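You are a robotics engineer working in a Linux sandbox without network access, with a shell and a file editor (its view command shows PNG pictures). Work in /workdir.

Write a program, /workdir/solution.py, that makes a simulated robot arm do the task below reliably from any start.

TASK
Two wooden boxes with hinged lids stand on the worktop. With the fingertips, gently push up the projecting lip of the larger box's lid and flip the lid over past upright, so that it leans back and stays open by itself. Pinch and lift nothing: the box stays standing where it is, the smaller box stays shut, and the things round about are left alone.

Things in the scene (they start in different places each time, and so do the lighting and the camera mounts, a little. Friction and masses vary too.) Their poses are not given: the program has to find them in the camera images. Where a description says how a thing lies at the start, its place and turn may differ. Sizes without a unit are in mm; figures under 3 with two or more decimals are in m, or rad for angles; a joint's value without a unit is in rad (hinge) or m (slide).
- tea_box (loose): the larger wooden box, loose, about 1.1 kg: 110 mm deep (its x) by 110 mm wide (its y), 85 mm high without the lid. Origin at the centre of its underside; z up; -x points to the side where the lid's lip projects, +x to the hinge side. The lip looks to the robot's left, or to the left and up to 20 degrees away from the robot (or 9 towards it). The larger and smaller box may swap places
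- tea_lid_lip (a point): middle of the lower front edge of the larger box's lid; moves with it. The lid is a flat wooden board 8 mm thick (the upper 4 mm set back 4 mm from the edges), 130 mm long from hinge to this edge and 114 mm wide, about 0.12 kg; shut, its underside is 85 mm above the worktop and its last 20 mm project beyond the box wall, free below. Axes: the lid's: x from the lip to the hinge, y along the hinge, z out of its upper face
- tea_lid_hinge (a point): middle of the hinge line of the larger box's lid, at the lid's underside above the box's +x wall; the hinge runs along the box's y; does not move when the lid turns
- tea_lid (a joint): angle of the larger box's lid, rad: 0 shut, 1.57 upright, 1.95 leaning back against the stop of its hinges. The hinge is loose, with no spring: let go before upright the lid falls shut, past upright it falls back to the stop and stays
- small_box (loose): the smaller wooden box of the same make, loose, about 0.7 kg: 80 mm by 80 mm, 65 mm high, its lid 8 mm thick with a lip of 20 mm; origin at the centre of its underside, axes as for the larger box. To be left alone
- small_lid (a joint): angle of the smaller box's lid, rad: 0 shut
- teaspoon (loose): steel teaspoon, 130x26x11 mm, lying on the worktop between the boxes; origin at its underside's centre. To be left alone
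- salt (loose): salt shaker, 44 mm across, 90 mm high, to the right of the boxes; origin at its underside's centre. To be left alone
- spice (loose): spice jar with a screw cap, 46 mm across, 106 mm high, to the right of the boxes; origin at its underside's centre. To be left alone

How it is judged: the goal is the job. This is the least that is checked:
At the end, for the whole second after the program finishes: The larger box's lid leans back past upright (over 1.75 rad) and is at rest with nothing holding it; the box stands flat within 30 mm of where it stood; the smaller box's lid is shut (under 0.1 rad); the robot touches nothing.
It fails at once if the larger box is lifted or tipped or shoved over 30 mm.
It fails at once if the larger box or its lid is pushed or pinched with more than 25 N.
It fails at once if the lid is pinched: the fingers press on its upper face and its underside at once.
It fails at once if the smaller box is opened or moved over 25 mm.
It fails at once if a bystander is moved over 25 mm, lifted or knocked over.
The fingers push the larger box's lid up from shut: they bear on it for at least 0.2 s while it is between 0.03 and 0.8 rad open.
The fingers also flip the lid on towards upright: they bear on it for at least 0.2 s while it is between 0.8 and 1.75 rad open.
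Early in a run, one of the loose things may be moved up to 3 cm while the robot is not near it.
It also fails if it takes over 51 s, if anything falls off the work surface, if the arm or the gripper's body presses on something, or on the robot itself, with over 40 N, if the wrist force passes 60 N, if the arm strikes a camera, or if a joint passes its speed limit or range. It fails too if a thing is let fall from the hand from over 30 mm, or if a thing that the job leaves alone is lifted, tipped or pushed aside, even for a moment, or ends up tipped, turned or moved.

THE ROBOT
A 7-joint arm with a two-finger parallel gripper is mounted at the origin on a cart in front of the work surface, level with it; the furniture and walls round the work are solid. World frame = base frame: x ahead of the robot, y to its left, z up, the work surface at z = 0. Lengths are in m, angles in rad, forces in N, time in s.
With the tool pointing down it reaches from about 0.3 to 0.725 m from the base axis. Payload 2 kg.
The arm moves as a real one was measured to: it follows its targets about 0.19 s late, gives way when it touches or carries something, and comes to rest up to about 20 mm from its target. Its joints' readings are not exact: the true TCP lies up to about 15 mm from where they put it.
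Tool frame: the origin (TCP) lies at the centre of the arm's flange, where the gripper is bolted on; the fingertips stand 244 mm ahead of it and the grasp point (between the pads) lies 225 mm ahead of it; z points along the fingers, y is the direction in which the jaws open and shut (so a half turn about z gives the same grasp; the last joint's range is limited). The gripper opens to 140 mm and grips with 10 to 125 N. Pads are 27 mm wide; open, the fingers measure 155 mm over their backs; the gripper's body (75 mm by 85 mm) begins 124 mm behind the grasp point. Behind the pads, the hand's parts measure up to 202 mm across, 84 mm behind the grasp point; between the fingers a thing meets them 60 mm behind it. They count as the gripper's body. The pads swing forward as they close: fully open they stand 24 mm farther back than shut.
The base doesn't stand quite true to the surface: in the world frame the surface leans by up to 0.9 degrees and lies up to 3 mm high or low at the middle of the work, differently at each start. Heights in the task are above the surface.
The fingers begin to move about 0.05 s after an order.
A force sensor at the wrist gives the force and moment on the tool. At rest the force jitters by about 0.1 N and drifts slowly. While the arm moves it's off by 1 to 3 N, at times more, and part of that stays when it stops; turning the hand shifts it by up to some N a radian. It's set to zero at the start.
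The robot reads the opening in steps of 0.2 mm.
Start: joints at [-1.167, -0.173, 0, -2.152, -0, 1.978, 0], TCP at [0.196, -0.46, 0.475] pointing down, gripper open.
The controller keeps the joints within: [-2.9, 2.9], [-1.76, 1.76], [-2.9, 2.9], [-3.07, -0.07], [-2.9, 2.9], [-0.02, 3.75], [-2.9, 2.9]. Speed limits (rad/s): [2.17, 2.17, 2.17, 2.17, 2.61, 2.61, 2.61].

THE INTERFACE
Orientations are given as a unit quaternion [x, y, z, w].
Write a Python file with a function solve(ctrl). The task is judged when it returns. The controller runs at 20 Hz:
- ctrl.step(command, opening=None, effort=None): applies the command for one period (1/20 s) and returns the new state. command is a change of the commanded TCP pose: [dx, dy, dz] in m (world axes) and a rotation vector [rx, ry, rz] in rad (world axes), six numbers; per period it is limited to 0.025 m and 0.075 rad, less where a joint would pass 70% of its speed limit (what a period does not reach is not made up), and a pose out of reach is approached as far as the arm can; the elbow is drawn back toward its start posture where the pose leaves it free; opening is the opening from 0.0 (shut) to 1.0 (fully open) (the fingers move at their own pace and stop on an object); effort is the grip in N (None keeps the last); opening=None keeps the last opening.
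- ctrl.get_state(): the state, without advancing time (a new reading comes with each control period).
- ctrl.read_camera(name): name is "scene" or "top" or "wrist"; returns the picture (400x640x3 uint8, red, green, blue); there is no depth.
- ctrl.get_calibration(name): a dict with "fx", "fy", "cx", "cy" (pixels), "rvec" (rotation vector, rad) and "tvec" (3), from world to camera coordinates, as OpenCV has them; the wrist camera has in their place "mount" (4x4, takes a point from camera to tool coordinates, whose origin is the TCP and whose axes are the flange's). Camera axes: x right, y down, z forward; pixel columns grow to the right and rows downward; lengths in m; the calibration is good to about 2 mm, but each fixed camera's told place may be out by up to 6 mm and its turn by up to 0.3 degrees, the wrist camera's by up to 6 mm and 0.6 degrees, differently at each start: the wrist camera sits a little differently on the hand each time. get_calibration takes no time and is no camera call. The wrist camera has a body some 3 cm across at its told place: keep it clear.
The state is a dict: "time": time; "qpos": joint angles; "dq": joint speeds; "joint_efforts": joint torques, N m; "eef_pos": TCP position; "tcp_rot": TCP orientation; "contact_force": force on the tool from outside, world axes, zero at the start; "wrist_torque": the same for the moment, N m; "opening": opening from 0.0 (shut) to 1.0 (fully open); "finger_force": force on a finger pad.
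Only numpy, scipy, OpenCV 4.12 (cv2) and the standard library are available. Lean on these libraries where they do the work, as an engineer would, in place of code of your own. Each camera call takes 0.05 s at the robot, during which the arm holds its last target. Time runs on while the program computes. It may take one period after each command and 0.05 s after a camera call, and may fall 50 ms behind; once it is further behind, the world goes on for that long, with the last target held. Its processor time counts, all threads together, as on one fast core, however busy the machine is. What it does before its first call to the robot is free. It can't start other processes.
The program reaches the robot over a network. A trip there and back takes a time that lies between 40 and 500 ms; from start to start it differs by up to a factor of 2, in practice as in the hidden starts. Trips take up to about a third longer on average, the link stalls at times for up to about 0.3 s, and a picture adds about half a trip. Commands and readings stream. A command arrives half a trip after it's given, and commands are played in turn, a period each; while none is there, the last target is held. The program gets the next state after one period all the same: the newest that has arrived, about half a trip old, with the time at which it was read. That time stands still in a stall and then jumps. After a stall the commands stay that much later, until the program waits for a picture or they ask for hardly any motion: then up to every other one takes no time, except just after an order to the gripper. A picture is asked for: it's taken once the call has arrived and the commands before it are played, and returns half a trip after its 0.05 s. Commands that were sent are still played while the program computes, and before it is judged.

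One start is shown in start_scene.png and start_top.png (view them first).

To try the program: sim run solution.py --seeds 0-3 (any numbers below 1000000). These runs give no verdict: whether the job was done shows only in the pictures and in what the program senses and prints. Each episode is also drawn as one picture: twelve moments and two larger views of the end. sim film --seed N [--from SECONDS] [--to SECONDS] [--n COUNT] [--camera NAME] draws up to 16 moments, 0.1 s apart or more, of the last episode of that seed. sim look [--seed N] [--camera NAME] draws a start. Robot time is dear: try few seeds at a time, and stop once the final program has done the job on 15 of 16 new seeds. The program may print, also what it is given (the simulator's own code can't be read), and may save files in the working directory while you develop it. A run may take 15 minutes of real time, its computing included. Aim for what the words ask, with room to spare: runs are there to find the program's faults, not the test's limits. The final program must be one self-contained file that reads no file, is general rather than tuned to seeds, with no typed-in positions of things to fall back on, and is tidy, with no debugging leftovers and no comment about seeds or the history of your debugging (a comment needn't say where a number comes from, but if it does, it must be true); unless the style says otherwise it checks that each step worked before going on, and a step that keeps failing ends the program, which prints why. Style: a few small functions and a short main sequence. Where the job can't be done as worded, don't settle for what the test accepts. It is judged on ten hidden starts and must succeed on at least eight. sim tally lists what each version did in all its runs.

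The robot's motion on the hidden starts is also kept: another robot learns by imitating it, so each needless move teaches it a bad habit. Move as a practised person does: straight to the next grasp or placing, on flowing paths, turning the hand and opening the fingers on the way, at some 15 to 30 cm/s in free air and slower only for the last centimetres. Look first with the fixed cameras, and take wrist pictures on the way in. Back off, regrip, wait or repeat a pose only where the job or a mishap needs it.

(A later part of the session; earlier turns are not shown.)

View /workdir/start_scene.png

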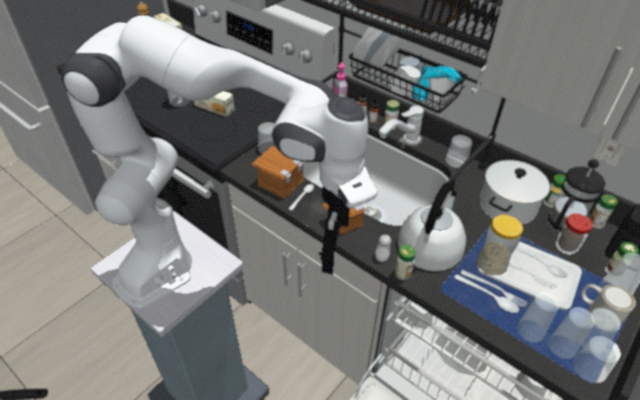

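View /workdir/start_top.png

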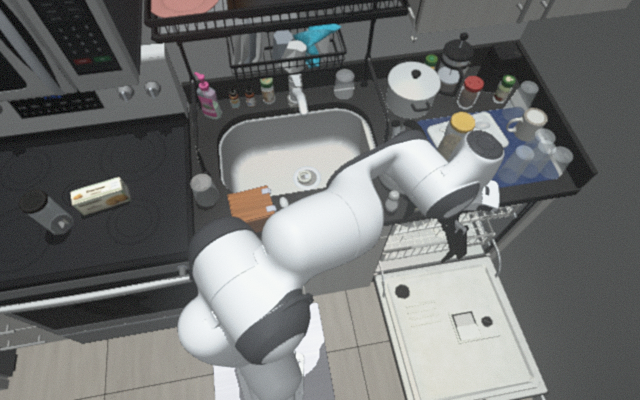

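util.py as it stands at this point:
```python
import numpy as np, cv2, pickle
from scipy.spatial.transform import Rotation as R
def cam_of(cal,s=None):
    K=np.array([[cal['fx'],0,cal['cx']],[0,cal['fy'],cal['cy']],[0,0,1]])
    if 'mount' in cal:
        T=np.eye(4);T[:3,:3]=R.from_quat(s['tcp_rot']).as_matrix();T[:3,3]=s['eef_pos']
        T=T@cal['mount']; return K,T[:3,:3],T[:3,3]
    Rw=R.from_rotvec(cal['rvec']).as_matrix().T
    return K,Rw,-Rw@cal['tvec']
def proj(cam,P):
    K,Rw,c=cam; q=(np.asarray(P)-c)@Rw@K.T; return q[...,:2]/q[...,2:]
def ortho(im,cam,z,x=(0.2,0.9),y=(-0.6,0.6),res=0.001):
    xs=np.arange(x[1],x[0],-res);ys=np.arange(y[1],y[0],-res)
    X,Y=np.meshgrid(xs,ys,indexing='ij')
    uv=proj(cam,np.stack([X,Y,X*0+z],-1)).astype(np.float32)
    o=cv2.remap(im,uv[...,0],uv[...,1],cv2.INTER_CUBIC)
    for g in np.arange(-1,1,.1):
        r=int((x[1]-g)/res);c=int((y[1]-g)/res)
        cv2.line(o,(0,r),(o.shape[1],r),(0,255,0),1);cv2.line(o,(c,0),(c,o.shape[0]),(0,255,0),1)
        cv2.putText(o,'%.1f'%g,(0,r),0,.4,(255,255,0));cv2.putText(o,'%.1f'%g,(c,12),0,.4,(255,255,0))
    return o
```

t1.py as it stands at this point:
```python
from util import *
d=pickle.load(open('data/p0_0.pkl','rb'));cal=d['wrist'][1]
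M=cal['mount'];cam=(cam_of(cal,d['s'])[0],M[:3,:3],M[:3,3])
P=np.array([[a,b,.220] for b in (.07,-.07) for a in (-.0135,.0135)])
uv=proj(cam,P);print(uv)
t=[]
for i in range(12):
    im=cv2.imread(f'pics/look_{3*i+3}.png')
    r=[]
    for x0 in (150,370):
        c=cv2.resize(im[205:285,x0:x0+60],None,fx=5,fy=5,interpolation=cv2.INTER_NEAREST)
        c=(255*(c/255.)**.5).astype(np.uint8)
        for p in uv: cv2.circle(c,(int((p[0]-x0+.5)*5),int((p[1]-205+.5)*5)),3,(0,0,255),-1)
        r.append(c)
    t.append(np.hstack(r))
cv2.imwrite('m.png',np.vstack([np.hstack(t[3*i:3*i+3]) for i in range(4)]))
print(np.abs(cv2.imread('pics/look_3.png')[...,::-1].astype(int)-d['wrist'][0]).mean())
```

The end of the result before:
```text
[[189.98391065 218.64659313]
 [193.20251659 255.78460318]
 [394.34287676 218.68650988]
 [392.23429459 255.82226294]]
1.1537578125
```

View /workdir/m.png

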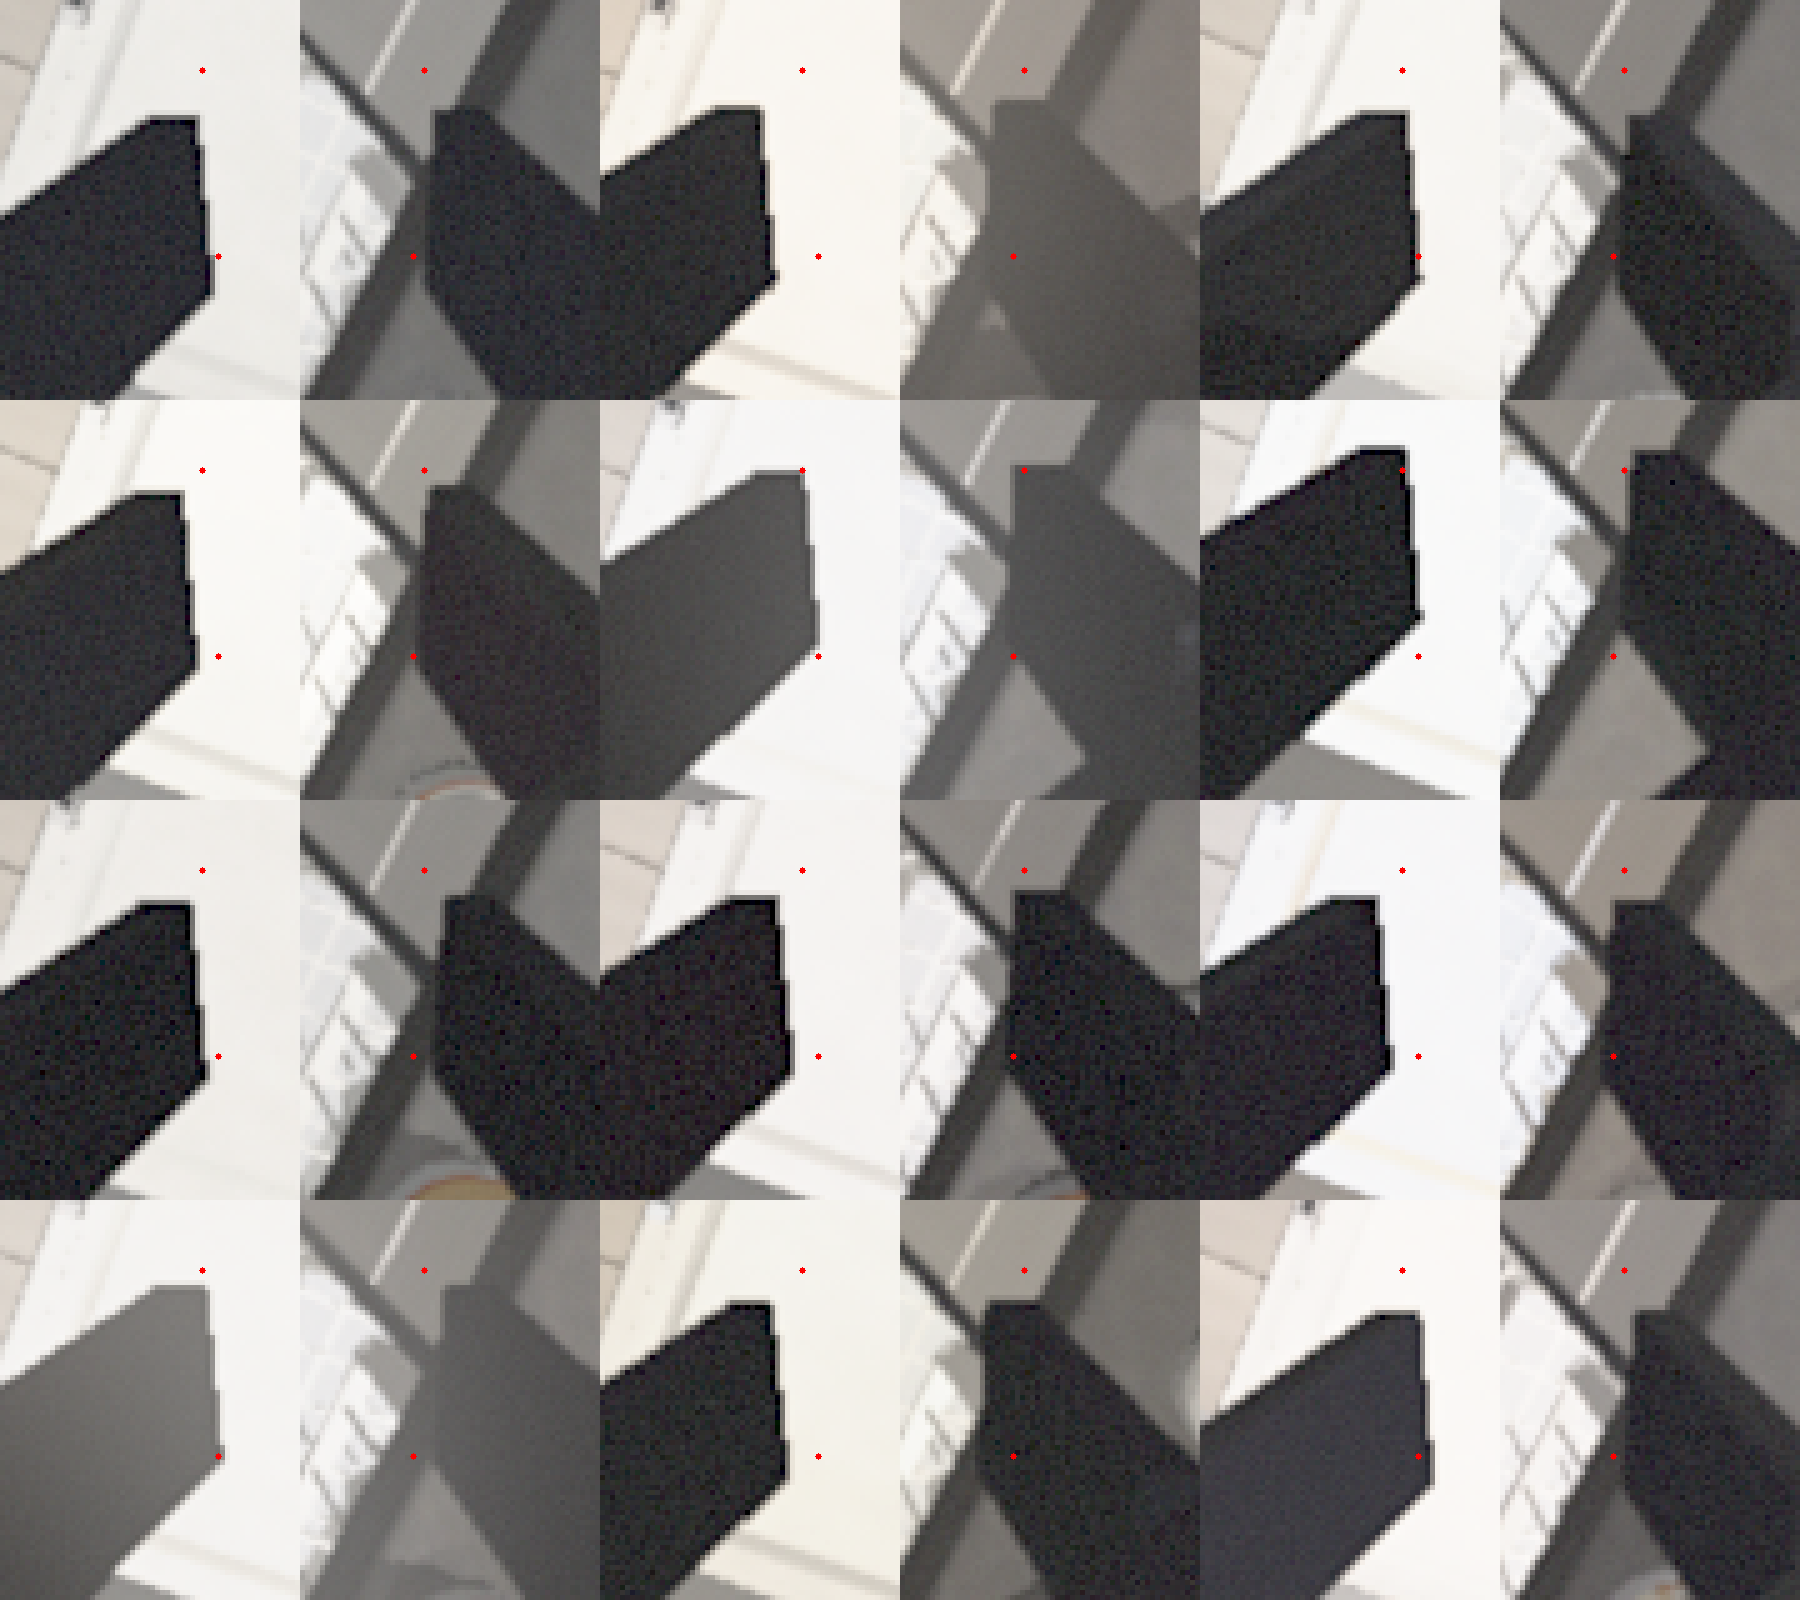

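```bash
cd /workdir; cat > vis.py <<'E'
import cv2
import numpy as np
from scipy.optimize import least_squares
from scipy.spatial.transform import Rotation

WALL, HEIGHT, LID, LID_WIDTH = 0.110, 0.085, 0.130, 0.114
PAD_WIDTH, JAW_GAP, TIP_SHUT, TIP_OPEN = 0.027, 0.140, 0.244, 0.220

def cuboid(xs, ys, zs):
    return np.array([[x, y, z] for x in xs for y in ys for z in zs])

def box_to_world(box, points):
    """box = (x, y, z, yaw) of the hinge's middle; points = (out, along, up)."""
    return box[:3] + Rotation.from_rotvec([0, 0, box[3]]).apply(points)

def box_parts(angle):
    w = LID_WIDTH / 2
    body = cuboid((0, WALL), (-WALL / 2, WALL / 2), (-HEIGHT, 0))
    board = cuboid((0, LID), (-w, w), (0, 0.004))
    panel = cuboid((0.004, LID - 0.004), (0.004 - w, w - 0.004), (0.004, 0.008))
    turn = Rotation.from_rotvec([0, -angle, 0])
    return np.array([body, turn.apply(board), turn.apply(panel)])

class View:
    def __init__(self, image, cal, rot, origin):
        self.image, self.rot, self.origin = image, rot, origin
        self.f, self.c = np.array([cal["fx"], cal["fy"]]), np.array([cal["cx"], cal["cy"]])
    def project(self, points):
        p = (points - self.origin) @ self.rot
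        return p[..., :2] / p[..., 2:] * self.f + self.c
    def point_at(self, pixel, z):
        ray = self.rot @ np.append((pixel - self.c) / self.f, 1)
        return self.origin + ray * (z - self.origin[2]) / ray[2]
    def outlines(self, box, angle=0):
        pts = self.project(box_to_world(box, box_parts(angle).reshape(-1, 3))).reshape(3, 8, 2)
        return [p[cv2.convexHull(p.astype(np.float32), returnPoints=False).ravel()] for p in pts]
    def silhouette(self, box, angle=0):
        mask = np.zeros(self.image.shape[:2], np.uint8)
        for o in self.outlines(box, angle):
            cv2.fillConvexPoly(mask, np.round(o).astype(np.int32), 1)
        return mask

def wood_mask(image):
    h = cv2.cvtColor(cv2.blur(image, (3, 3)), cv2.COLOR_RGB2HSV)
    return cv2.inRange(h, (5, 115, 18), (22, 255, 255)) // 255

def fingertip_mount(image, cal):
    mount = np.array(cal["mount"])
    view = View(image, cal, mount[:3, :3], mount[:3, 3].copy())
    light = np.log(image.mean(2) + 10).astype(np.float32)
    shifts = np.mgrid[-15:15.1:0.5, -15:15.1:0.5].reshape(2, -1).T
    def sample(p):
        q = (shifts[:, None] + p).astype(np.float32)
        return cv2.remap(light, q[..., 0], q[..., 1], cv2.INTER_LINEAR)
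    corners, pixels = [], []
    for side in (1, -1):
        corner = np.array([-PAD_WIDTH / 2, side * JAW_GAP / 2, TIP_OPEN])
        score = 0
        for run, outward in (([0.022, 0, 0], [side, 0]), ([0, side * 0.006, 0], [0, -1])):
            edge = view.project(np.linspace(corner, corner + run, 12))
            score = score + np.clip(sample(edge + outward) - sample(edge - outward), 0, None).__pow__(.5).mean(1)
        corners.append(corner)
        pixels.append(view.project(corner) + shifts[score.argmax()])
    def miss(origin):
        view.origin = origin
        return (view.project(np.array(corners)) - pixels).ravel()
    r = least_squares(miss, mount[:3, 3])
    print(np.round((r.x - mount[:3, 3])*1e3,1), np.round(r.fun,1))
    mount[:3, 3] = r.x
    return mount, pixels

def rough_box(view):
    n, labels, stats, centres = cv2.connectedComponentsWithStats(wood_mask(view.image))
    out = []
    for i in np.flatnonzero(stats[1:, 4] > 400) + 1:
        middle = view.point_at(centres[i], 0.6 * HEIGHT)
        if not 0.3 < np.hypot(*middle[:2]) < 0.725: continue
        box = np.array([middle[0], middle[1] - LID / 2, HEIGHT, np.pi / 2 - 0.1])
        m = cv2.moments(view.silhouette(box), True)
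        if m["m00"] == 0: continue
        box[:3] += middle - view.point_at(np.array([m["m10"], m["m01"]]) / m["m00"], middle[2])
        model, blob = view.silhouette(box) > 0, labels == i
        out.append(((model & blob).sum() / (model | blob).sum(), box))
    return out

def signed_distance(points, outlines):
    d = []
    for o in outlines:
        e = np.roll(o, -1, 0) - o
        n = np.c_[e[:, 1], -e[:, 0]] / np.hypot(*e.T)[:, None]
        d.append((points @ n.T - (o * n).sum(1)).max(1))
    return np.min(d, 0)

def fit_box(view, guess):
    wood = wood_mask(view.image)
    n, labels = cv2.connectedComponents(wood)
    sil = view.silhouette(guess) > 0
    cnt = np.bincount(labels[sil], minlength=n); tot = np.bincount(labels.ravel())
    keep = cnt > 0.3 * tot; keep[0] = False
    blob = keep[labels].astype(np.uint8)
    rim = cv2.morphologyEx(blob, cv2.MORPH_GRADIENT, np.ones((3, 3), np.uint8))
    warm = cv2.subtract(view.image[..., 0], view.image[..., 2])
    edges = cv2.Canny(warm, 20, 40, L2gradient=True)
    pts = np.argwhere((edges > 0) & (rim > 0))[:, ::-1].astype(float)
    box = guess
    for scale in (10, 3, 0.8):
        r = least_squares(lambda b: signed_distance(pts, view.outlines(b)), box, loss="cauchy", f_scale=scale, x_scale=[1, 1, 1, 10], max_nfev=15, xtol=1e-4, ftol=1e-3)
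        box = r.x
    return box, pts, r.fun
E
cat > t2.py <<'E'
from util import *
import vis,time
for i in range(12):
    d=pickle.load(open('data/p0_0.pkl','rb'))
    ims=[cv2.imread(f'pics/look_{3*i+1+j}.png')[...,::-1].copy() for j in range(3)]
    t=time.time();M,px=vis.fingertip_mount(ims[2],d['wrist'][1])
    cal=dict(d['wrist'][1],mount=M);cals=[d['scene'][1],d['top'][1],cal]
    for n,im,c in zip('stw',ims,cals):
        cam=cam_of(c,d['s']);v=vis.View(im,c,cam[1],cam[2])
        for s,b in vis.rough_box(v):
            print('   ',i,n,round(s,2),b.round(3),end=' ')
            if n=='w' and s>.7:
                t0=time.time();b,p,f=vis.fit_box(v,b);print('fit',b.round(3),len(p),(abs(f)<1).mean().round(2),round(time.time()-t0,3),end='')
            print()
    print(time.time()-t)
E
python3 t2.py
```

```text
[-4.8  0.6  4.1] [ 0. -1. -0.  1.]
    0 s 0.74 [ 0.456 -0.034  0.085  1.471] 
    0 t 0.72 [ 0.465 -0.043  0.085  1.471] 
    0 w 0.13 [ 0.464 -0.122  0.085  1.471] 
    0 w 0.45 [ 0.422 -0.338  0.085  1.471] 
0.060419559478759766
[-4.  -4.9  2.9] [ 0.  -0.8 -0.   0.8]
    1 s 0.43 [ 0.424 -0.036  0.085  1.471] 
    1 s 0.48 [ 0.394 -0.441  0.085  1.471] 
    1 t 0.46 [0.478 0.009 0.085 1.471] 
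    1 w 0.88 [ 0.441 -0.406  0.085  1.471] fit [ 0.451 -0.407  0.084  1.575] 604 0.72 0.094
0.13540935516357422
[-5.8  0.5  0.7] [-0.  0.  0. -0.]
    2 s 0.76 [ 0.451 -0.005  0.085  1.471] 
    2 s 0.19 [ 0.407 -0.265  0.085  1.471] 
    2 t 0.66 [ 0.474 -0.012  0.085  1.471] 
    2 w 0.46 [ 0.436 -0.312  0.085  1.471] 
0.047607421875
[-1.3 -0.9  4.8] [ 0.  -0.8 -0.   0.8]
    3 s 0.36 [ 0.429 -0.148  0.085  1.471] 
    3 s 0.53 [ 0.417 -0.439  0.085  1.471] 
    3 t 0.28 [ 0.474 -0.102  0.085  1.471] 
    3 w 0.26 [ 0.413 -0.169  0.085  1.471] 
    3 w 0.87 [ 0.448 -0.407  0.085  1.471] fit [ 0.462 -0.408  0.078  1.573] 632 0.76 0.08
0.1361072063446045
[-0.5 -0.7 -2.5] [ 0.  -0.7 -0.   0.7]
    4 s 0.7 [0.448 0.011 0.085 1.471] 
    4 s 0.3 [ 0.388 -0.267  0.085  1.471] 
    4 t 0.75 [0.445 0.023 0.085 1.471] 
    4 w 0.46 [ 0.411 -0.299  0.085  1.471] 
0.04918193817138672
[3.1 0.8 0.4] [-0.   0.2  0.  -0.2]
    5 s 0.41 [0.392 0.023 0.085 1.471] 
    5 s 0.31 [ 0.374 -0.303  0.085  1.471] 
    5 t 0.31 [0.457 0.081 0.085 1.471] 
    5 w 0.8 [ 0.445 -0.318  0.085  1.471] fit [ 0.469 -0.32   0.077  1.748] 574 0.64 0.089
0.13876104354858398
[-2.1  1.   7. ] [ 0.  -0.8 -0.   0.8]
    6 s 0.75 [ 0.415 -0.028  0.085  1.471] 
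    6 s 0.17 [ 0.414 -0.425  0.085  1.471] 
    6 t 0.61 [0.513 0.017 0.085 1.471] 
    6 w 0.45 [ 0.449 -0.392  0.085  1.471] 
0.04800701141357422
[-2.4 -2.1  3.6] [ 0.  -0.8 -0.   0.8]
    7 s 0.44 [ 0.384 -0.002  0.085  1.471] 
    7 s 0.48 [ 0.403 -0.241  0.085  1.471] 
    7 t 0.46 [ 0.512 -0.205  0.085  1.471] 
    7 t 0.25 [0.445 0.052 0.085 1.471] 
    7 w 0.83 [ 0.461 -0.265  0.085  1.471] fit [ 0.475 -0.27   0.082  1.633] 612 0.55 0.104
0.15811991691589355
[-3.2 -2.4  3.2] [-0.   0.2  0.  -0.2]
    8 s 0.79 [0.407 0.033 0.085 1.471] 
    8 s 0.37 [ 0.407 -0.451  0.085  1.471] 
    8 t 0.57 [0.458 0.075 0.085 1.471] 
    8 w 0.48 [ 0.451 -0.452  0.085  1.471] 
0.04767560958862305
[-1.4  1.9  3.4] [ 0.  -0.3 -0.   0.3]
    9 s 0.46 [0.431 0.042 0.085 1.471] 
    9 s 0.23 [ 0.413 -0.414  0.085  1.471] 
    9 t 0.31 [0.496 0.039 0.085 1.471] 
    9 w 0.88 [ 0.454 -0.363  0.085  1.471] fit [ 0.454 -0.367  0.084  1.451] 775 0.58 0.079
0.12839198112487793
[-4.6 -4.8 -0.6] [ 0.  -0.2 -0.   0.2]
    10 s 0.76 [ 0.435 -0.042  0.085  1.471] 
    10 t 0.61 [ 0.456 -0.008  0.085  1.471] 
    10 w 0.15 [ 0.462 -0.122  0.085  1.471] 
    10 w 0.48 [ 0.423 -0.366  0.085  1.471] 
0.04726004600524902
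[-6.   1.8 -0.3] [ 0.  -0.2 -0.   0.2]
    11 s 0.74 [ 0.444 -0.029  0.085  1.471] 
    11 s 0.39 [ 0.404 -0.293  0.085  1.471] 
    11 t 0.43 [4.830e-01 1.000e-03 8.500e-02 1.471e+00] 
    11 w 0.45 [ 0.424 -0.287  0.085  1.471] 
0.04741811752319336
```

```bash
cd /workdir; cat > rec.py <<'E'
import numpy as np, pickle, os, time
class Rec:
    def __init__(s,c): s.c=c; s.log=[]; s.pics=[]; s.notes=[]
    def step(s,cmd,opening=None,effort=None):
        st=s.c.step(cmd,opening,effort); s.log.append((np.array(cmd,float),opening,st)); return st
    def get_state(s): return s.c.get_state()
    def get_calibration(s,n): return s.c.get_calibration(n)
    def read_camera(s,n):
        a=s.c.get_state(); im=s.c.read_camera(n); s.pics.append(dict(name=n,im=im,cal=s.c.get_calibration(n),before=a,s=s.c.get_state(),k=len(s.log))); return im
    def save(s,tag):
        k=len([f for f in os.listdir('/workdir/data') if f.startswith(tag+'_')])
        pickle.dump(dict(log=s.log,pics=s.pics,notes=s.notes),open(f'/workdir/data/{tag}_{k}.pkl','wb')); print('saved',tag,k)
E
cat > probe1.py <<'E'
import sys; sys.path.insert(0,'/workdir')
from vis import *
from rec import Rec
from scipy.spatial.transform import Slerp
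from scipy.interpolate import BPoly
TIP=np.array([0.0135,0,0.244])
def solve(c):
    ctrl=Rec(c)
    try: main(ctrl)
    finally: ctrl.save('p1')
def main(ctrl):
    views=[]
    for n in('scene','top'):
        cal=ctrl.get_calibration(n);r=Rotation.from_rotvec(cal['rvec']).as_matrix().T
        views.append(View(ctrl.read_camera(n),cal,r,-r@cal['tvec']))
    cal=ctrl.get_calibration('wrist');im=ctrl.read_camera('wrist');M,_=fingertip_mount(im,cal)
    def wv(im):
        s=ctrl.get_state();r=Rotation.from_quat(s['tcp_rot'])
        return View(im,cal,r.as_matrix()@M[:3,:3],s['eef_pos']+r.apply(M[:3,3]))
    views.append(wv(im))
    sc,box=max((x for v in views for x in rough_box(v)),key=lambda x:x[0]);print(sc,box)
    s=ctrl.get_state();cur=[s['eef_pos'].copy(),Rotation.from_quat(s['tcp_rot'])]
    def go(tip,rot):
        p=tip-rot.apply(TIP);ctrl.step(np.r_[p-cur[0],(rot*cur[1].inv()).as_rotvec()],0.0);cur[:]=p,rot
    def hold(n):
        for i in range(n): ctrl.step([0]*6)
    e=np.radians(40)
    Rg=Rotation.from_matrix(np.array([[0,-np.sin(e),np.cos(e)],[-1,0,0],[0,-np.cos(e),-np.sin(e)]]).T)
    assert np.allclose(Rg.apply([0,0,1]),[0,-np.cos(e),-np.sin(e)])
    def path(P,T,rot=None):
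        b=BPoly(np.array(P)[:,None],[0,1]);n=int(T*20);sl=Slerp([0,1],Rotation.concatenate([cur[1],rot or cur[1]]))
        for t in np.arange(1,n+1)/n:
            u=t*t*(3-2*t);go(b(u),sl(u))
    tip=lambda:cur[0]+cur[1].apply(TIP)
    A=box_to_world(box,[0.175,0.02,0.085]);p0=tip()
    path([p0,[0.42,(p0[1]+A[1])/2-0.05,0.25],A],np.linalg.norm(A-p0)/0.2+.5,Rg)
    ctrl.read_camera('wrist');hold(20)
    box,pts,f=fit_box(wv(ctrl.read_camera('wrist')),box);print(box,len(pts),(abs(f)<1).mean())
    if (abs(f)<1).mean()<.4: return
    B=box_to_world(box,[0.175,0.02,-0.005])
    path([tip(),B],1.0);ctrl.read_camera('wrist');hold(20);ctrl.read_camera('wrist')
    path([B,B+[0,-.015,0]],.6);hold(15);ctrl.read_camera('wrist')
    q=tip()
    for t in np.arange(1,41)/40:
        a=1.7*t*t*(3-2*t);go(q+.115*np.array([0,np.cos(a)-1,np.sin(a)]),Rg)
    hold(15);ctrl.read_camera('wrist');ctrl.read_camera('scene');ctrl.read_camera('top')
E
sim run probe1.py --seeds 0-1
```

```text
seed 0: ran (14.17 s)
  peaks (forces smoothed over 0.04 s; joint_speed as a share of its limit): {'wrist_N': 0.82, 'joint_speed': 0.55}
  printed:
    [-5.   0.6  4.1] [ 0.  -0.8 -0.   0.8]
    0.7439588688946015 [ 0.45604473 -0.03445886  0.085       1.47079633]
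    [ 0.4507072  -0.05186924  0.09628501  1.27109383] 364 0.7417582417582418
    saved p1 1
seed 1: ran (13.06 s)
  peaks (forces smoothed over 0.04 s; joint_speed as a share of its limit): {'wrist_N': 1.39, 'joint_speed': 0.61}
  printed:
    [-4.  -4.9  2.9] [ 0.  -0.8 -0.   0.8]
    0.8815173039141605 [ 0.4412662  -0.40569201  0.085       1.47079633]
    [ 0.46136911 -0.40029015  0.09298323  1.57403931] 352 0.7755681818181818
    saved p1 0
seed 0 drawn, picture: /workdir/pics/film_4_0.png
seed 1 drawn, picture: /workdir/pics/film_4_1.png
2 run
```

View /workdir/pics/film_4_0.png

```bash
cd /workdir; cat > t3.py <<'E'
from util import *
import vis
from vis import *
rows=[]
for k,box in ((1,np.array([ 0.4507,-0.0518,0.0962,1.271])),(0,np.array([0.4613,-0.4002,0.093,1.574]))):
    d=pickle.load(open(f'data/p1_{k}.pkl','rb'));P=[p for p in d['pics'] if p['name']=='wrist']
    M,_=fingertip_mount(P[0]['im'],P[0]['cal']);r=[]
    for p in P[1:]:
        cam=cam_of(dict(p['cal'],mount=M),p['s']);v=View(p['im'],p['cal'],cam[1],cam[2])
        b,pts,f=fit_box(v,box);print(p['before']['time'],p['s']['time'],b.round(4),len(pts),(abs(f)<1).mean().round(2),abs(p['s']['dq']).max().round(3))
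        im=cv2.resize(p['im'][20:320,150:450],None,fx=2,fy=2,interpolation=cv2.INTER_CUBIC)
        T=lambda q:((np.array(q)-[150,20]+.5)*2-.5)
        for o in v.outlines(b):cv2.polylines(im,[np.round(T(o)*16).astype(np.int32)],True,(0,255,0),1,cv2.LINE_AA,4)
        for q in T(pts): im[int(q[1])%600,int(q[0])%600]=(0,0,255)
        for q in proj((cam[0],M[:3,:3],M[:3,3]),np.array([[a,b,.244] for a in(-.0135,.0135) for b in (-.0075,.0075)])):cv2.circle(im,tuple(np.round(T(q)).astype(int)),2,(255,0,0),-1)
        r.append(im)
    rows.append(np.hstack([r[1],r[3],r[5]]))
cv2.imwrite('m.png',np.vstack(rows)[...,::-1])
d=pickle.load(open(f'data/p1_1.pkl','rb'))
for k in (1,0):
  d=pickle.load(open(f'data/p1_{k}.pkl','rb'))
  s0=d['pics'][2]['s'];p=s0['eef_pos'].copy();r=R.from_quat(s0['tcp_rot']);TIP=[.0135,0,.244]
  for i,(c,o,s) in enumerate(d['log']):
    p+=c[:3];r=R.from_rotvec(c[3:])*r;rm=R.from_quat(s['tcp_rot'])
    if i%4==0:print(i,round(s['time'],2),((p+r.apply(TIP))*1e3).round(0),'err',((s['eef_pos']+rm.apply(TIP)-p-r.apply(TIP))*1e3).round(1),np.degrees((rm*r.inv()).as_rotvec()).round(1),s['contact_force'].round(1),round(s['opening'],2))
  print(s['qpos'])
E
python3 t3.py
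```

View /workdir/m.png

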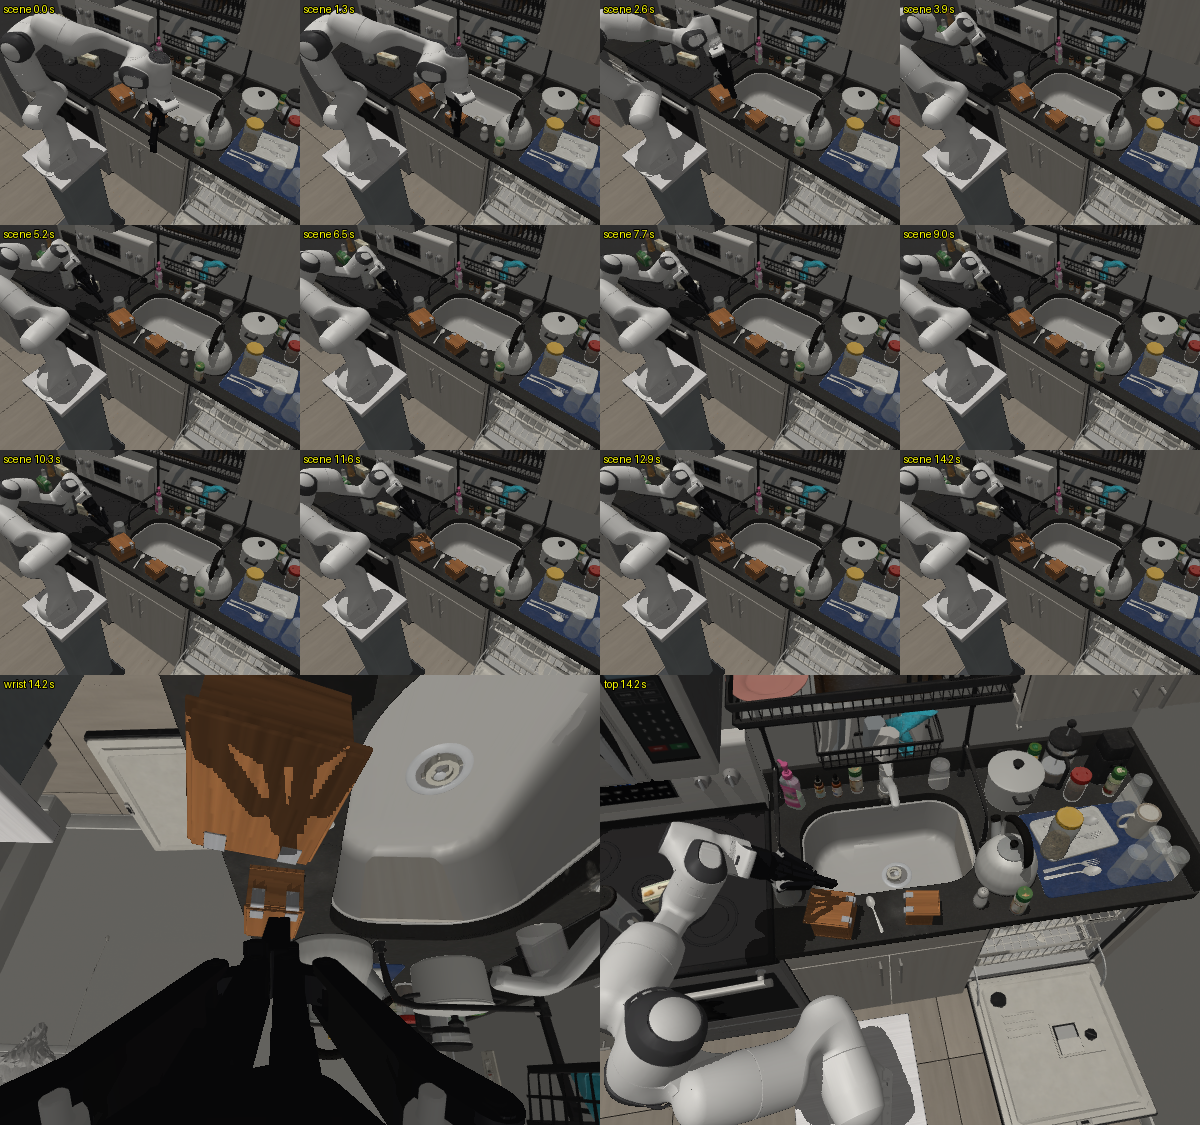

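```text
[-5.   0.6  4.1] [ 0.  -0.8 -0.   0.8]
4.275 4.4583 [ 0.4519 -0.0505  0.0962  1.2651] 390 0.71 0.261
5.4583 5.6333 [ 0.4507 -0.0519  0.0962  1.2701] 380 0.74 0.058
6.6333 6.8167 [ 0.4506 -0.0565  0.0893  1.275 ] 505 0.45 0.107
7.8167 7.9917 [ 0.4488 -0.0533  0.0936  1.2759] 476 0.45 0.012
9.3417 9.5667 [ 0.4487 -0.0538  0.0933  1.2734] 479 0.47 0.004
12.3167 12.4917 [ 0.4503 -0.0517  0.0954  1.2832] 599 0.66 0.04
[-4.  -4.9  2.9] [ 0.  -0.8 -0.   0.8]
2.8083 3.0333 [ 0.4606 -0.398   0.0929  1.5684] 347 0.78 0.244
4.025 4.2583 [ 0.4614 -0.4003  0.093   1.574 ] 352 0.78 0.118
5.2667 5.4833 [ 0.4583 -0.3985  0.0807  1.5542] 345 0.66 0.388
6.4833 6.7083 [ 0.4594 -0.4013  0.0921  1.5456] 357 0.57 0.245
8.0583 8.2833 [ 0.4591 -0.4006  0.0923  1.5408] 372 0.61 0.138
11.0333 11.2583 [ 0.4614 -0.4022  0.092   1.5691] 562 0.7 0.003
0 0.53 [ 202. -471.  229.] err [-0.2 -0.3 -0. ] [0. 0. 0.] [ 0.  -0.1 -0.1] 1.0
4 0.72 [ 207. -465.  230.] err [-5.4 -6.4 -0.5] [0.6 0.1 0.3] [ 0.1 -0.2 -0.3] 0.83
8 0.93 [ 218. -452.  231.] err [-15.9 -18.8  -2.4] [2.  0.4 1. ] [-0.4 -0.5 -0.2] 0.47
12 1.12 [ 234. -431.  232.] err [-23.2 -32.   -5.9] [3.6 0.9 2. ] [-0.6 -0.4 -0.4] 0.11
16 1.32 [ 254. -404.  233.] err [-25.4 -41.9  -6. ] [4.7 1.1 2.5] [-0.8 -0.5 -0.4] 0.0
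20 1.52 [ 277. -372.  233.] err [-26.5 -49.   -4.1] [5.5 1.3 2.9] [-0.7 -0.2  0.2] 0.0
24 1.73 [ 300. -335.  233.] err [-26.9 -54.6  -2.4] [6.1 1.6 3.2] [ 0.   0.1 -0.7] 0.0
28 1.93 [ 324. -294.  232.] err [-26.4 -58.6  -0.8] [6.6 1.9 3.4] [ 0.9 -0.2 -0.6] 0.0
32 2.12 [ 347. -249.  230.] err [-25.3 -61.2   0.8] [6.8 2.3 3.6] [-0.5 -0.3 -0.8] 0.0
36 2.33 [ 369. -202.  226.] err [-23.3 -60.5   2.3] [6.7 2.5 3.5] [ 0.5  0.4 -0.8] 0.0
40 2.52 [ 388. -153.  221.] err [-22.9 -62.6   4. ] [6.8 2.6 3.5] [-0.5 -0.7 -0.7] 0.0
44 2.73 [ 405. -104.  215.] err [-19.8 -61.6   4.1] [6.8 2.  3.4] [ 1.   0.  -1.7] 0.0
48 2.92 [419. -56. 208.] err [-19.4 -64.4   3.1] [5.9 1.2 3.6] [ 1.4 -0.9 -1.7] 0.0
52 3.12 [430. -10. 200.] err [-19.4 -65.    7. ] [4.7 0.8 3.6] [ 0.7 -1.  -1.7] 0.0
56 3.33 [439.  33. 193.] err [-18.9 -59.6   7.8] [3.7 0.7 3.7] [ 1.2 -1.3 -1.6] 0.0
60 3.52 [445.  70. 185.] err [-16.2 -54.4   4.9] [3.1 0.8 3.5] [ 1.1 -0.7 -2.4] 0.0
64 3.73 [449. 101. 179.] err [-10.3 -46.1   2.6] [3.3 0.8 3.3] [ 0.2 -1.  -2.1] 0.0
68 3.92 [452. 125. 174.] err [ -6.6 -34.2   3.2] [4.  0.9 2.9] [ 0.4 -0.6 -1.9] 0.0
72 4.12 [453. 138. 171.] err [ -5.2 -21.3   2.6] [3.4 0.9 2.4] [ 1.  -1.7 -1.7] 0.0
76 4.51 [454. 142. 170.] err [-1.5 -2.1 -2.2] [ 0.4 -0.4  1.3] [ 1.  -1.2 -1.9] 0.0
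80 4.71 [454. 142. 170.] err [-0.2 -1.9 -2.3] [-0.1 -0.7  1. ] [ 0.6 -1.5 -1.5] 0.0
84 4.91 [454. 142. 170.] err [-1.  -0.9 -4.2] [ 0.2 -0.8  0.6] [ 0.9 -1.4 -1.9] 0.0
88 5.11 [454. 142. 170.] err [-0.8 -0.8 -5.1] [ 0.4 -0.9  0.2] [ 0.5 -1.5 -1.6] 0.0
92 5.31 [454. 142. 170.] err [ 0.  -1.2 -5.6] [ 0.4 -0.9  0.1] [ 0.8 -1.6 -1.9] 0.0
96 5.68 [454. 142. 169.] err [ 1.3 -1.7 -5.6] [ 0.4 -0.8 -0. ] [ 0.9 -1.5 -1.5] 0.0
100 5.89 [458. 138. 158.] err [-2.7  1.2  6. ] [ 0.3 -0.8 -0. ] [ 0.8 -1.4 -1.5] 0.0
104 6.08 [466. 133. 137.] err [-12.    7.3  23.3] [ 0.4 -0.7 -0.2] [ 0.8 -0.6 -1.7] 0.0
108 6.29 [475. 127. 113.] err [-19.9  10.1  34. ] [ 0.1 -0.5 -0.7] [ 0.1 -1.5 -0.8] 0.0
112 6.48 [481. 122.  96.] err [-18.5   7.7  29.3] [-0.1 -0.5 -0.8] [ 0.4 -1.5 -1.6] 0.0
116 6.87 [483. 121.  91.] err [-9.4 -4.9  3.9] [-0.9 -0.5 -0.9] [ 0.8 -1.3 -2.2] 0.0
120 7.07 [483. 121.  91.] err [-8.2 -4.2  3.2] [-1.  -0.6 -0.8] [ 0.7 -1.3 -1.6] 0.0
124 7.28 [483. 121.  91.] err [-8.  -2.6  2.7] [-0.8 -0.5 -0.8] [ 1.  -1.1 -2. ] 0.0
128 7.47 [483. 121.  91.] err [-8.3 -2.1  2. ] [-0.6 -0.5 -0.8] [ 1.  -1.6 -1.8] 0.0
132 7.67 [483. 121.  91.] err [-8.6 -1.8  1.1] [-0.5 -0.4 -0.8] [ 1.2 -1.2 -2.1] 0.0
136 8.05 [483. 121.  91.] err [-8.8 -1.2 -0.2] [-0.5 -0.3 -0.8] [ 1.3 -1.  -1.9] 0.0
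140 8.24 [483. 116.  91.] err [-8.7  4.1 -0.4] [-0.5 -0.3 -0.8] [ 1.1 -1.2 -1.5] 0.0
144 8.45 [483. 109.  91.] err [-7.7  9.8  0.7] [-0.6 -0.3 -0.7] [ 0.7 -1.1 -1.4] 0.0
148 8.65 [483. 106.  91.] err [-6.3  7.6  2. ] [-0.7 -0.3 -0.8] [ 0.8 -1.8 -2. ] 0.0
152 8.84 [483. 106.  91.] err [-6.1  2.8  1.9] [-0.8 -0.2 -0.8] [ 0.8 -1.4 -1.8] 0.0
156 9.04 [483. 106.  91.] err [-6.1  2.2  1.7] [-0.8 -0.2 -0.9] [ 0.8 -1.2 -1.7] 0.0
160 9.25 [483. 106.  91.] err [-6.1  2.2  1.6] [-0.8 -0.2 -0.9] [ 0.7 -1.3 -1.6] 0.0
164 9.67 [483. 106.  93.] err [-6.1  2.3  0.1] [-0.7 -0.2 -0.9] [ 0.5 -1.4 -1.7] 0.0
168 9.87 [483. 106. 103.] err [ -6.    2.8 -10.1] [-0.7 -0.2 -0.9] [ 0.6 -1.3 -2. ] 0.0
172 10.07 [483. 102. 121.] err [ -3.5   4.3 -24.5] [-0.7 -0.3 -0.8] [ 0.7 -1.1 -2.4] 0.0
176 10.27 [483.  93. 144.] err [  3.2  10.6 -35. ] [-0.5 -0.9 -0.6] [ 0.5 -1.6 -2.5] 0.0
180 10.47 [483.  77. 167.] err [  9.3  21.9 -37.3] [-0.6 -1.6 -0.2] [ 1.6 -0.4 -2.1] 0.0
184 10.67 [483.  56. 187.] err [ 11.2  31.2 -30.9] [-1.  -1.9 -0. ] [ 1.6 -1.3 -1. ] 0.0
188 10.87 [483.  31. 199.] err [  9.   35.9 -19.8] [-1.2 -1.7 -0.5] [ 0.4 -1.5 -1.6] 0.0
192 11.07 [483.   7. 205.] err [ 3.5 34.8 -7.9] [-1.2 -1.1 -1.3] [ 1.  -1.2 -1.8] 0.0
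196 11.27 [483. -12. 206.] err [ 1.9 28.4 -0.2] [-1.2 -0.9 -1.6] [ 0.4 -1.4 -1.2] 0.0
200 11.47 [483. -22. 206.] err [ 0.8 17.1  2.4] [-1.1 -0.8 -1.7] [ 0.7 -1.8 -2.4] 0.0
204 11.67 [483. -24. 205.] err [-0.5  4.4  1.3] [-1.1 -0.7 -1.7] [ 0.8 -2.  -1.5] 0.0
208 11.88 [483. -24. 205.] err [-1.4 -0.2  0.2] [-1.  -0.3 -1.5] [ 1.  -1.7 -2.1] 0.0
212 12.07 [483. -24. 205.] err [-1.4  0.2  0.8] [-1.  -0.1 -1.1] [ 1.4 -1.5 -2. ] 0.0
216 12.28 [483. -24. 205.] err [-1.3  0.2  1.6] [-1.   0.1 -0.9] [ 0.8 -1.2 -2. ] 0.0
[-1.32762993 -0.87921786  1.6085886  -2.15284083  0.0142714   1.95169283
  1.76321893]
0 0.65 [ 202. -471.  229.] err [-0.7 -0.2 -0.1] [0.1 0.  0. ] [-0.   0.1  0. ] 1.0
4 0.85 [ 217. -466.  231.] err [-15.4  -5.2  -1.4] [1.8 0.4 0.8] [-0.1 -0.  -0.2] 0.88
8 1.05 [ 247. -455.  233.] err [-42.2 -16.2  -3.6] [5.2 1.1 2.5] [-1.3 -0.6  0.4] 0.53
12 1.26 [ 285. -437.  233.] err [-54.5 -30.6  -6.2] [8.2 1.5 3.9] [-0.7 -0.3 -0.2] 0.16
16 1.45 [ 325. -413.  232.] err [-54.5 -40.1  -3.6] [10.6  1.6  4.9] [ 0.6  0.1 -0.2] 0.0
20 1.65 [ 362. -384.  227.] err [-49.2 -47.1   2.8] [11.7  2.1  5.5] [-0.7  0.7  0.4] 0.0
24 1.86 [ 392. -350.  218.] err [-38.5 -50.2   8.5] [11.8  2.6  5.5] [-0.3  0.6  2.5] 0.0
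28 2.05 [ 414. -314.  206.] err [-28.6 -51.8  12.9] [11.8  3.   5.4] [-0.1  0.5  1. ] 0.0
32 2.25 [ 428. -281.  193.] err [-16.5 -44.   14.2] [11.  3.  5.] [1.1 1.6 0.5] 0.0
36 2.46 [ 435. -252.  180.] err [ -5.3 -32.4  12.5] [9.  2.2 4.5] [-0.2  1.3  0.7] 0.0
40 2.65 [ 438. -234.  172.] err [ -1.9 -21.5   8.8] [6.6 1.5 3.7] [0.1 1.9 1.2] 0.0
44 3.08 [ 439. -230.  170.] err [-5.6  5.2 -2.6] [0.3 0.5 1.4] [-0.7  2.2  0.6] 0.0
48 3.27 [ 439. -230.  170.] err [-4.3  3.9 -2.5] [0.4 0.4 1.1] [-0.2  1.4  0.8] 0.0
52 3.48 [ 439. -230.  170.] err [-3.8  2.8 -2.5] [0.3 0.5 1. ] [-0.5  1.8  1. ] 0.0
56 3.68 [ 439. -230.  170.] err [-3.4  2.  -2.8] [0.2 0.5 0.9] [-0.4  1.9  0.5] 0.0
60 3.88 [ 439. -230.  170.] err [-3.2  0.5 -2.7] [0.2 0.5 0.9] [-0.6  2.2  0.5] 0.0
64 4.32 [ 439. -230.  169.] err [-3.4  0.7 -2.1] [0.3 0.5 0.8] [-0.5  1.8  0.7] 0.0
68 4.51 [ 439. -229.  157.] err [-3.7  0.5  9.1] [0.5 0.6 0.8] [-0.7  1.5  0.6] 0.0
72 4.72 [ 440. -228.  135.] err [-4.  -1.9 29.8] [-0.3  0.4  1. ] [-0.4  1.8  1.2] 0.0
76 4.91 [ 440. -227.  111.] err [-5.9 -5.8 42.7] [-1.1  0.4  1.1] [-0.7  1.2  1.2] 0.0
80 5.11 [ 441. -226.   93.] err [-7.3 -5.1 39.4] [-1.3  0.3  1.2] [-0.5  1.9  1.2] 0.0
84 5.53 [ 441. -225.   88.] err [-7.6  1.4 -1.8] [1.1 0.9 0.5] [-0.1  1.5  0.5] 0.0
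88 5.74 [ 441. -225.   88.] err [-6.6  3.  -4.4] [1.3 1.  0.4] [-0.8  1.7  1.1] 0.0
92 5.93 [ 441. -225.   88.] err [-5.7  2.  -4.4] [1.  1.1 0.4] [-0.7  1.5  0.9] 0.0
96 6.13 [ 441. -225.   88.] err [-5.4  0.7 -4.9] [0.6 1.3 0.5] [-0.5  1.8  0.8] 0.0
100 6.34 [ 441. -225.   88.] err [-4.9 -0.5 -5.1] [0.2 1.4 0.6] [-1.2  1.9  0.7] 0.0
104 6.77 [ 441. -226.   88.] err [-3.7 -2.  -5.2] [-0.4  1.6  0.7] [-0.4  1.6  1. ] 0.0
108 6.96 [ 441. -231.   88.] err [-3.3  3.6 -4.7] [-0.4  1.6  0.7] [-0.4  2.2  1. ] 0.0
112 7.16 [ 441. -238.   88.] err [-3.3  8.1 -4.9] [-0.4  1.4  0.5] [-0.6  2.1  0.6] 0.0
116 7.36 [ 441. -240.   88.] err [-4.4  4.8 -5.6] [-0.3  1.2 -0. ] [-1.   1.4  1.3] 0.0
120 7.57 [ 441. -240.   88.] err [-5.5 -0.5 -6.3] [-0.1  1.  -0.5] [-0.9  1.4  0.9] 0.0
124 7.76 [ 441. -240.   88.] err [-5.1 -1.3 -6.1] [-0.2  0.9 -0.5] [-0.3  1.4  1. ] 0.0
128 7.97 [ 441. -240.   88.] err [-4.1 -1.1 -5.6] [-0.4  0.9 -0.3] [-0.   1.4  1.1] 0.0
132 8.38 [ 441. -240.   89.] err [-3.1 -1.8 -6.4] [-0.6  0.8 -0.2] [-0.4  1.5  1.2] 0.0
136 8.59 [ 441. -241.  100.] err [ -2.8  -1.3 -16.5] [-0.6  0.8 -0.1] [-0.5  1.7  0.8] 0.0
140 8.78 [ 441. -244.  118.] err [ -2.1   1.4 -31. ] [-0.7  0.3 -0.4] [-0.5  1.9  0.2] 0.0
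144 8.99 [ 441. -253.  141.] err [ -0.    9.3 -40.9] [-0.6 -0.  -0.6] [-0.5  1.8  0.1] 0.0
148 9.18 [ 441. -269.  164.] err [  2.5  19.7 -44.1] [-0.5 -0.2 -0.6] [-0.2  2.1  0.7] 0.0
152 9.39 [ 441. -291.  183.] err [  3.4  28.1 -37.1] [-0.7 -0.2 -0.6] [-0.8  1.8  0.3] 0.0
156 9.58 [ 441. -316.  196.] err [  1.3  34.6 -26.7] [-1.1 -0.1 -0.7] [-0.8  2.4  1.7] 0.0
160 9.78 [ 441. -340.  202.] err [ -2.2  38.5 -16.7] [-0.9 -0.  -0.9] [-0.8  1.4  1.5] 0.0
164 9.99 [ 441. -358.  203.] err [-5.6 34.8 -9.8] [-0.1  0.  -1.3] [-0.7  1.7  0.6] 0.0
168 10.19 [ 441. -369.  202.] err [-7.2 24.  -5. ] [ 0.  -0.1 -1.5] [-0.1  1.8  1.4] 0.0
172 10.38 [ 441. -370.  202.] err [-9.  11.7 -2.7] [ 0.  -0.2 -1.5] [-0.3  1.1  1. ] 0.0
176 10.58 [ 441. -370.  202.] err [-9.8  6.7 -2.2] [ 0.1 -0.3 -1.4] [-0.3  1.6  0.9] 0.0
180 10.78 [ 441. -370.  202.] err [-9.5  6.8 -2.4] [ 0.1 -0.3 -1.4] [-0.3  2.   0.7] 0.0
184 10.98 [ 441. -370.  202.] err [-9.5  6.8 -2.4] [ 0.1 -0.3 -1.4] [-0.3  1.8  0.8] 0.0
[-0.35833144 -0.11989761  0.05265948 -2.45897452 -1.16177881  2.2217626
  2.10180801]
```

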